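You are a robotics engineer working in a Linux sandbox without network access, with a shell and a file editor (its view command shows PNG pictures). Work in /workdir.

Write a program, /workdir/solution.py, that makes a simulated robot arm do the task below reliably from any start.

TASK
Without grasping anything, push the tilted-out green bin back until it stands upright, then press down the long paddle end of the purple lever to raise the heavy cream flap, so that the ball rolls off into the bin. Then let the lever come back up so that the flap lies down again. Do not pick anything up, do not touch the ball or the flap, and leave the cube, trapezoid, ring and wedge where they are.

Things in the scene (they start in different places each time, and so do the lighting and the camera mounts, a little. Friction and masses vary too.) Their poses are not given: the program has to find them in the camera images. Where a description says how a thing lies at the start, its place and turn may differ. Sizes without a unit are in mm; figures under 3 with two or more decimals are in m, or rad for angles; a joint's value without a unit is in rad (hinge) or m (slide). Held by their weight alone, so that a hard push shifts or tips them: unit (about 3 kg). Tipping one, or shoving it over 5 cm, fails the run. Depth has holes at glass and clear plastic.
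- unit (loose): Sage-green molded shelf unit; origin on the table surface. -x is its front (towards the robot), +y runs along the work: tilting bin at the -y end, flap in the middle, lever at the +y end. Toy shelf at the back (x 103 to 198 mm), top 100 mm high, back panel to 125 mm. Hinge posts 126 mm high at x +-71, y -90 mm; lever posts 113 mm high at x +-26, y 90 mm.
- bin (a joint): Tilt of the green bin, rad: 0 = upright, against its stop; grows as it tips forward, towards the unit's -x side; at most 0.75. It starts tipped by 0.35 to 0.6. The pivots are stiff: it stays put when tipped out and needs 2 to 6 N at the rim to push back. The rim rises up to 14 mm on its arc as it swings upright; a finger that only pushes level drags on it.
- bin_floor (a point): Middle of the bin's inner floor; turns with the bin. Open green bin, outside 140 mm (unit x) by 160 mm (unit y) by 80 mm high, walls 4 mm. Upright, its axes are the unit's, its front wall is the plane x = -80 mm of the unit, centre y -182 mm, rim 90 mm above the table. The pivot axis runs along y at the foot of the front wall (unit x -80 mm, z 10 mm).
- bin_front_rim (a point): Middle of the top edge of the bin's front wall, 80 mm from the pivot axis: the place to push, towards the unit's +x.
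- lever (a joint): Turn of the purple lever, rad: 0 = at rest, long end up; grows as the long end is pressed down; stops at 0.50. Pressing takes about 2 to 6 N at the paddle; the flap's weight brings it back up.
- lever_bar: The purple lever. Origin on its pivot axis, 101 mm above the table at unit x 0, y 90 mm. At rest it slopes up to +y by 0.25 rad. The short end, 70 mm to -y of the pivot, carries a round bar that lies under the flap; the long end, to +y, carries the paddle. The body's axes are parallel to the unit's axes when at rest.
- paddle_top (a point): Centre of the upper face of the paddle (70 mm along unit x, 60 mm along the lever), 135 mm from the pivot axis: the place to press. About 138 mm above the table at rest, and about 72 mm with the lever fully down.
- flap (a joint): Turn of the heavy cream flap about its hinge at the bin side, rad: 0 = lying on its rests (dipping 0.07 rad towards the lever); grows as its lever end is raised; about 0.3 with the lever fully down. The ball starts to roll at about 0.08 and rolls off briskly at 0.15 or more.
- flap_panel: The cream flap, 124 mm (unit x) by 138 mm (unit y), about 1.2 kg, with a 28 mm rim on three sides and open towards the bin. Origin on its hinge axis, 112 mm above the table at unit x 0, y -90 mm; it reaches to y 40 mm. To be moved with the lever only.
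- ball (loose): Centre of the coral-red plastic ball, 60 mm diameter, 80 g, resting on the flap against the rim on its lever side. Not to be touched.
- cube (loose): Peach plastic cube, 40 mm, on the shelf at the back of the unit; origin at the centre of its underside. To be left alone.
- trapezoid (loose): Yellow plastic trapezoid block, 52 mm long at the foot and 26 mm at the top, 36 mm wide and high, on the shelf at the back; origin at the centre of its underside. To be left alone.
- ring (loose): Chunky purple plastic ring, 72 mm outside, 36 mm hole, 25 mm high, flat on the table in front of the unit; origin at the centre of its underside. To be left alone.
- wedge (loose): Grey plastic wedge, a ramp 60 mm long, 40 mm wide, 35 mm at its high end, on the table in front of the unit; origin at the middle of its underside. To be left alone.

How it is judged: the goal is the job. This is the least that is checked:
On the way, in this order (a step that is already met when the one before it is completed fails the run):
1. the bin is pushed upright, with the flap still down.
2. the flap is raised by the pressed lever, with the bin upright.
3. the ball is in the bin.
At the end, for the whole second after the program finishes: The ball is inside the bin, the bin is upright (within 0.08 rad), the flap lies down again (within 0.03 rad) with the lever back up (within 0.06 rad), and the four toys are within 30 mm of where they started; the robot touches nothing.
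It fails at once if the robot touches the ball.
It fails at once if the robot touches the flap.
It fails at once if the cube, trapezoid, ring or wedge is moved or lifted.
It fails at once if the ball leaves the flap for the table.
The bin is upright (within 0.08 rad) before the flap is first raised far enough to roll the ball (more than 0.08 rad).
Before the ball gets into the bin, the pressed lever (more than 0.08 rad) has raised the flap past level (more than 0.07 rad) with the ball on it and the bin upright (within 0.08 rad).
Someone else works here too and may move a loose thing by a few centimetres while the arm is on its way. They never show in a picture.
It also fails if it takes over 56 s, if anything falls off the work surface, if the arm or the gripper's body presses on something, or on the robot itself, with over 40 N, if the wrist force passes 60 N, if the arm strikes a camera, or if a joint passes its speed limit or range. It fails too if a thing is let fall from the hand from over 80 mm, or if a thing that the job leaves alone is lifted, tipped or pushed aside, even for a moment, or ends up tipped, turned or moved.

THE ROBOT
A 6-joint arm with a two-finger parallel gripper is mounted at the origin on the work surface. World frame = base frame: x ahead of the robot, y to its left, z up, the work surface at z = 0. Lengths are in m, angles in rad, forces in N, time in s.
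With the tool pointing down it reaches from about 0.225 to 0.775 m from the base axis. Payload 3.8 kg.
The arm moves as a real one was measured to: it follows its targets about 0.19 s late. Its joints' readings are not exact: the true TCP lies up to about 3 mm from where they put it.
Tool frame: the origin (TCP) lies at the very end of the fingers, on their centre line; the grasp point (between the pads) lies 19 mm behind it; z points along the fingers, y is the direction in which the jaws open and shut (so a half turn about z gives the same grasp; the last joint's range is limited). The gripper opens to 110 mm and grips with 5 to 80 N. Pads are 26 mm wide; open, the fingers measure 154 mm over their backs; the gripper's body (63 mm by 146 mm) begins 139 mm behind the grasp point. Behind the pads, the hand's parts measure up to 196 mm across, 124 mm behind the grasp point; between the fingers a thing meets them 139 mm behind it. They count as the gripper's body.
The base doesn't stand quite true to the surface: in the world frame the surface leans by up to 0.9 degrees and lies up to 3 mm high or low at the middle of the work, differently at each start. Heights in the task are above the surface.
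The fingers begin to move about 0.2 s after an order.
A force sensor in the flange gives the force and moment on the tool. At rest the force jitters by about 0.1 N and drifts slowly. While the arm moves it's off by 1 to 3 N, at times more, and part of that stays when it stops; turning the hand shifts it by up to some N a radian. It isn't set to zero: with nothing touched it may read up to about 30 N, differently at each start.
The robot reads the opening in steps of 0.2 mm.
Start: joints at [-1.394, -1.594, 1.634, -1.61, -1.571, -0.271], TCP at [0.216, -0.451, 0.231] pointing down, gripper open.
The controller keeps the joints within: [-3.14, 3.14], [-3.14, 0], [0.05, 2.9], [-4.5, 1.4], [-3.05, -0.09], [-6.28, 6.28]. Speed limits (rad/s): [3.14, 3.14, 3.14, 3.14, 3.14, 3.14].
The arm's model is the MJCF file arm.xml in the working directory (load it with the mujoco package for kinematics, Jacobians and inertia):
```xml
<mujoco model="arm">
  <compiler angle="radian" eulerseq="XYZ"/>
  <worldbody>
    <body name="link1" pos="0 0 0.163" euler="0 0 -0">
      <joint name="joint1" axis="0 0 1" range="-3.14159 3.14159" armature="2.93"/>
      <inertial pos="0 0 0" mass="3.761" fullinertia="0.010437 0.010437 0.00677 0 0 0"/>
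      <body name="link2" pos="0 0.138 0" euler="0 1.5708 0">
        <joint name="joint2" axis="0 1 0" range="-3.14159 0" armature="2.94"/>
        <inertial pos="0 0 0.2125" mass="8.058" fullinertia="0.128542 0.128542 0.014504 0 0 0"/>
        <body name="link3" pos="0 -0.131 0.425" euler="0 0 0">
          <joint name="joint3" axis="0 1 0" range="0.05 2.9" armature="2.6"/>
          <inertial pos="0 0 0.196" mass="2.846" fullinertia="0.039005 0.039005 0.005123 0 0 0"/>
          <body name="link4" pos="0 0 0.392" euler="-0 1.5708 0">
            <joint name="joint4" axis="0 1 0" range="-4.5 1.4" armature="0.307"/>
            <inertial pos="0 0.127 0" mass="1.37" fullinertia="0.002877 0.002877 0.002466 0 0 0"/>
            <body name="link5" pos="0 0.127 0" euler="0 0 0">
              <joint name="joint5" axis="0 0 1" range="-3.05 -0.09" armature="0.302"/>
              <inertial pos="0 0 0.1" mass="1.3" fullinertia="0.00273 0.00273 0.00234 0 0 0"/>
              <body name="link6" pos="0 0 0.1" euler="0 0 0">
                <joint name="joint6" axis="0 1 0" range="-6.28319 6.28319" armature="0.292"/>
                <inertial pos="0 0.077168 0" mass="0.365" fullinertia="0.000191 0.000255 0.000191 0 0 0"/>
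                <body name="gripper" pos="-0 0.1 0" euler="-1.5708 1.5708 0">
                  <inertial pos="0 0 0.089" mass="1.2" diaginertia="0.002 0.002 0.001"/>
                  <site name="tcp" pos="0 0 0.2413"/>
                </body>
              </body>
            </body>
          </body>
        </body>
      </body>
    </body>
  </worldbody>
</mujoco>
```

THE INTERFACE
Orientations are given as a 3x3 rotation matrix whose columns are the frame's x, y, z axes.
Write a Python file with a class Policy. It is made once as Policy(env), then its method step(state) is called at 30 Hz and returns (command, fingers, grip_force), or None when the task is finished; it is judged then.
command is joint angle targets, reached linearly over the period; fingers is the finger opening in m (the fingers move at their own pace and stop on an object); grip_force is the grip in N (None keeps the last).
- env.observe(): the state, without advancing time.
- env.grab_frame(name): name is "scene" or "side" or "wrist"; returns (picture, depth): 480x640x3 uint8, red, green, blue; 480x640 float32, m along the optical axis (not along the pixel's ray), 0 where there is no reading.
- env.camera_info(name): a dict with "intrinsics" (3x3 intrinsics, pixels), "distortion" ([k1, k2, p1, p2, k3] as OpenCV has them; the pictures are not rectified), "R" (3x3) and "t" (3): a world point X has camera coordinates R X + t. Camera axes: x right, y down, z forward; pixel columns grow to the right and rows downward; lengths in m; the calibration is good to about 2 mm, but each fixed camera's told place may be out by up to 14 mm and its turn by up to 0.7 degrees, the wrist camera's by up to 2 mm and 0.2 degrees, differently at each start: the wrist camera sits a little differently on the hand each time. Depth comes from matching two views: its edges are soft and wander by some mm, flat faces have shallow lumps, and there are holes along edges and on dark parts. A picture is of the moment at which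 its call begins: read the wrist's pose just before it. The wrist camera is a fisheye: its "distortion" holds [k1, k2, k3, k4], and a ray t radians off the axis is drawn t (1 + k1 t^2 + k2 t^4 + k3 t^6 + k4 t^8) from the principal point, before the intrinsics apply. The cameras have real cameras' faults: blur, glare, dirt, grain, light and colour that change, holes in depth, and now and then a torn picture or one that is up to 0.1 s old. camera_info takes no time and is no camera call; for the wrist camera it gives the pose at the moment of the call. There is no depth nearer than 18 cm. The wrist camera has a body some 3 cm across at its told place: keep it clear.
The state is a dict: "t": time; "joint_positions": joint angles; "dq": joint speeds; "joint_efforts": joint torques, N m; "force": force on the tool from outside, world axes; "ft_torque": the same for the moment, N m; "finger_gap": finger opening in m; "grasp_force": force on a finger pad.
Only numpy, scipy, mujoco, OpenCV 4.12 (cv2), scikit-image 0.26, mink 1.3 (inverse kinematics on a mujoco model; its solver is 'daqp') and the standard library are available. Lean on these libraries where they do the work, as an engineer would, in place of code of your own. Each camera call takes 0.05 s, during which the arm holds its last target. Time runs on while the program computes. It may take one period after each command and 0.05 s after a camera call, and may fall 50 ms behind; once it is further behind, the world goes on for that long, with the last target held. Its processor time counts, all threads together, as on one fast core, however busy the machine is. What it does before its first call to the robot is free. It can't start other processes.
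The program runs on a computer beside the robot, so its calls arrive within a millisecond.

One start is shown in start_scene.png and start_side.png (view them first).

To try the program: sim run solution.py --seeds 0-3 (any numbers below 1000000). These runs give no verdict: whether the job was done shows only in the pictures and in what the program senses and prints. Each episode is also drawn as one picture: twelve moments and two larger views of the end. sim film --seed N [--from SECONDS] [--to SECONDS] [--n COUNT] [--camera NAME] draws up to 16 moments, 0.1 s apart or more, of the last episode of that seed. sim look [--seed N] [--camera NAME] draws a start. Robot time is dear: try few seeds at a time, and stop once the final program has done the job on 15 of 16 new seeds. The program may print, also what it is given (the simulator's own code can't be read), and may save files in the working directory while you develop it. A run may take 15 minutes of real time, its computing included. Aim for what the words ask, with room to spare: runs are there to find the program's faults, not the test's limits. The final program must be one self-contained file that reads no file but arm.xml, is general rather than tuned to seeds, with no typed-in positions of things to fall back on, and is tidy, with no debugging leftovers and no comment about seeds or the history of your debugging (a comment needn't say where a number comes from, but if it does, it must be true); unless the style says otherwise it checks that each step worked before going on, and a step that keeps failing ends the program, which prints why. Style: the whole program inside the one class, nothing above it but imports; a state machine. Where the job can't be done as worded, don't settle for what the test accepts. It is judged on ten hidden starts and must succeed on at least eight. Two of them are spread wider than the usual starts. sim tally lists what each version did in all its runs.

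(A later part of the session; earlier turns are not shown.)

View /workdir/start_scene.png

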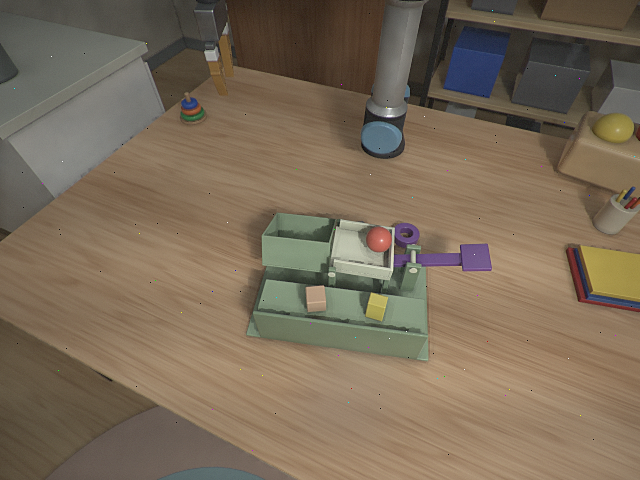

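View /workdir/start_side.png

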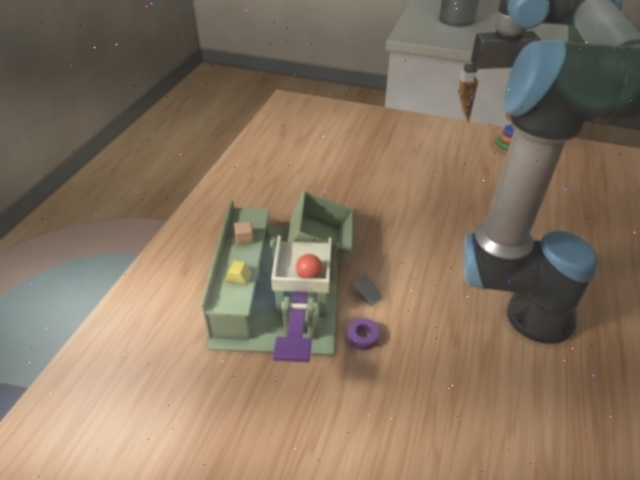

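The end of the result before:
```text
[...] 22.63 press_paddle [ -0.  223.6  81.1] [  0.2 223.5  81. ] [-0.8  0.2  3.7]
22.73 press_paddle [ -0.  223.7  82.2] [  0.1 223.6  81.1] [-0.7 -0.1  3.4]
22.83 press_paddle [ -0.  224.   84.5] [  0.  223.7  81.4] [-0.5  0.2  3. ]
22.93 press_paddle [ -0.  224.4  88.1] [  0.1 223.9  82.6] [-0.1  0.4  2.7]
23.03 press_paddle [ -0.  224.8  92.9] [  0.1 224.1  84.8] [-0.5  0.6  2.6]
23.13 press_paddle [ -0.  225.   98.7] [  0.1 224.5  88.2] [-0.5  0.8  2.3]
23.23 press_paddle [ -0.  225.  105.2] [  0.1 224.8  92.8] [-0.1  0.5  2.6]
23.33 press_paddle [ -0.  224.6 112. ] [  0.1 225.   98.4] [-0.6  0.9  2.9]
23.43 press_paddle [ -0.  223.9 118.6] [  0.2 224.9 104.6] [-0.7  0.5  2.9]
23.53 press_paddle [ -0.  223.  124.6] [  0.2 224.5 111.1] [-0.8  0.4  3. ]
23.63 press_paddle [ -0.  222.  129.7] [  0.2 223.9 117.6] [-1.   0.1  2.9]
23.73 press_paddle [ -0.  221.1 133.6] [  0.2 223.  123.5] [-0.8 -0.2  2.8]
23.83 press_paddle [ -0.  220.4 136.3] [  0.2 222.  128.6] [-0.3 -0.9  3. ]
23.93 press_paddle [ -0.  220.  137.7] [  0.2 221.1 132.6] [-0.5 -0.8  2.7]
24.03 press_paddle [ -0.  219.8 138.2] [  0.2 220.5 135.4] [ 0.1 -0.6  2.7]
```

View /workdir/pics/film_11_0.png

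```bash
cd /workdir; sim film --seed 1 --from 19.6 --to 22.0 --n 12 --camera scene; python - <<'E'
import pickle,cv2,numpy as np
fr=pickle.load(open('data/r24607.pkl','rb'))[2]
im=[fr[i][1][0][...,::-1] for i in (1,3,5,9,11,13)]
cv2.imwrite('pics/d.png',np.vstack([np.hstack(im[:3]),np.hstack(im[3:])]))
E
```

View /workdir/pics/d.png

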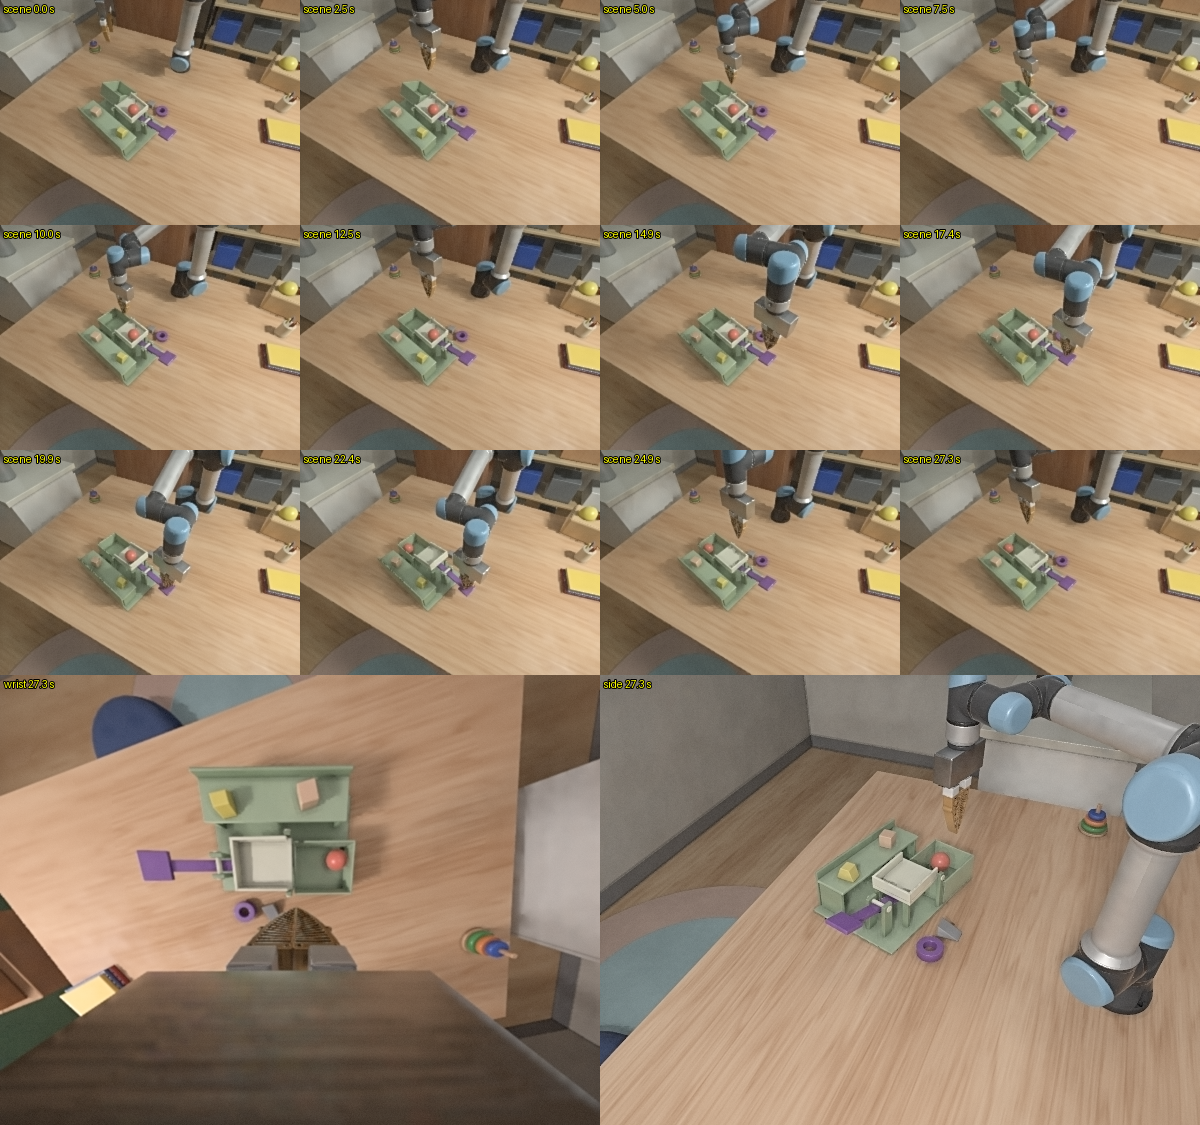

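```text
picture: /workdir/pics/part_0_1.png
```

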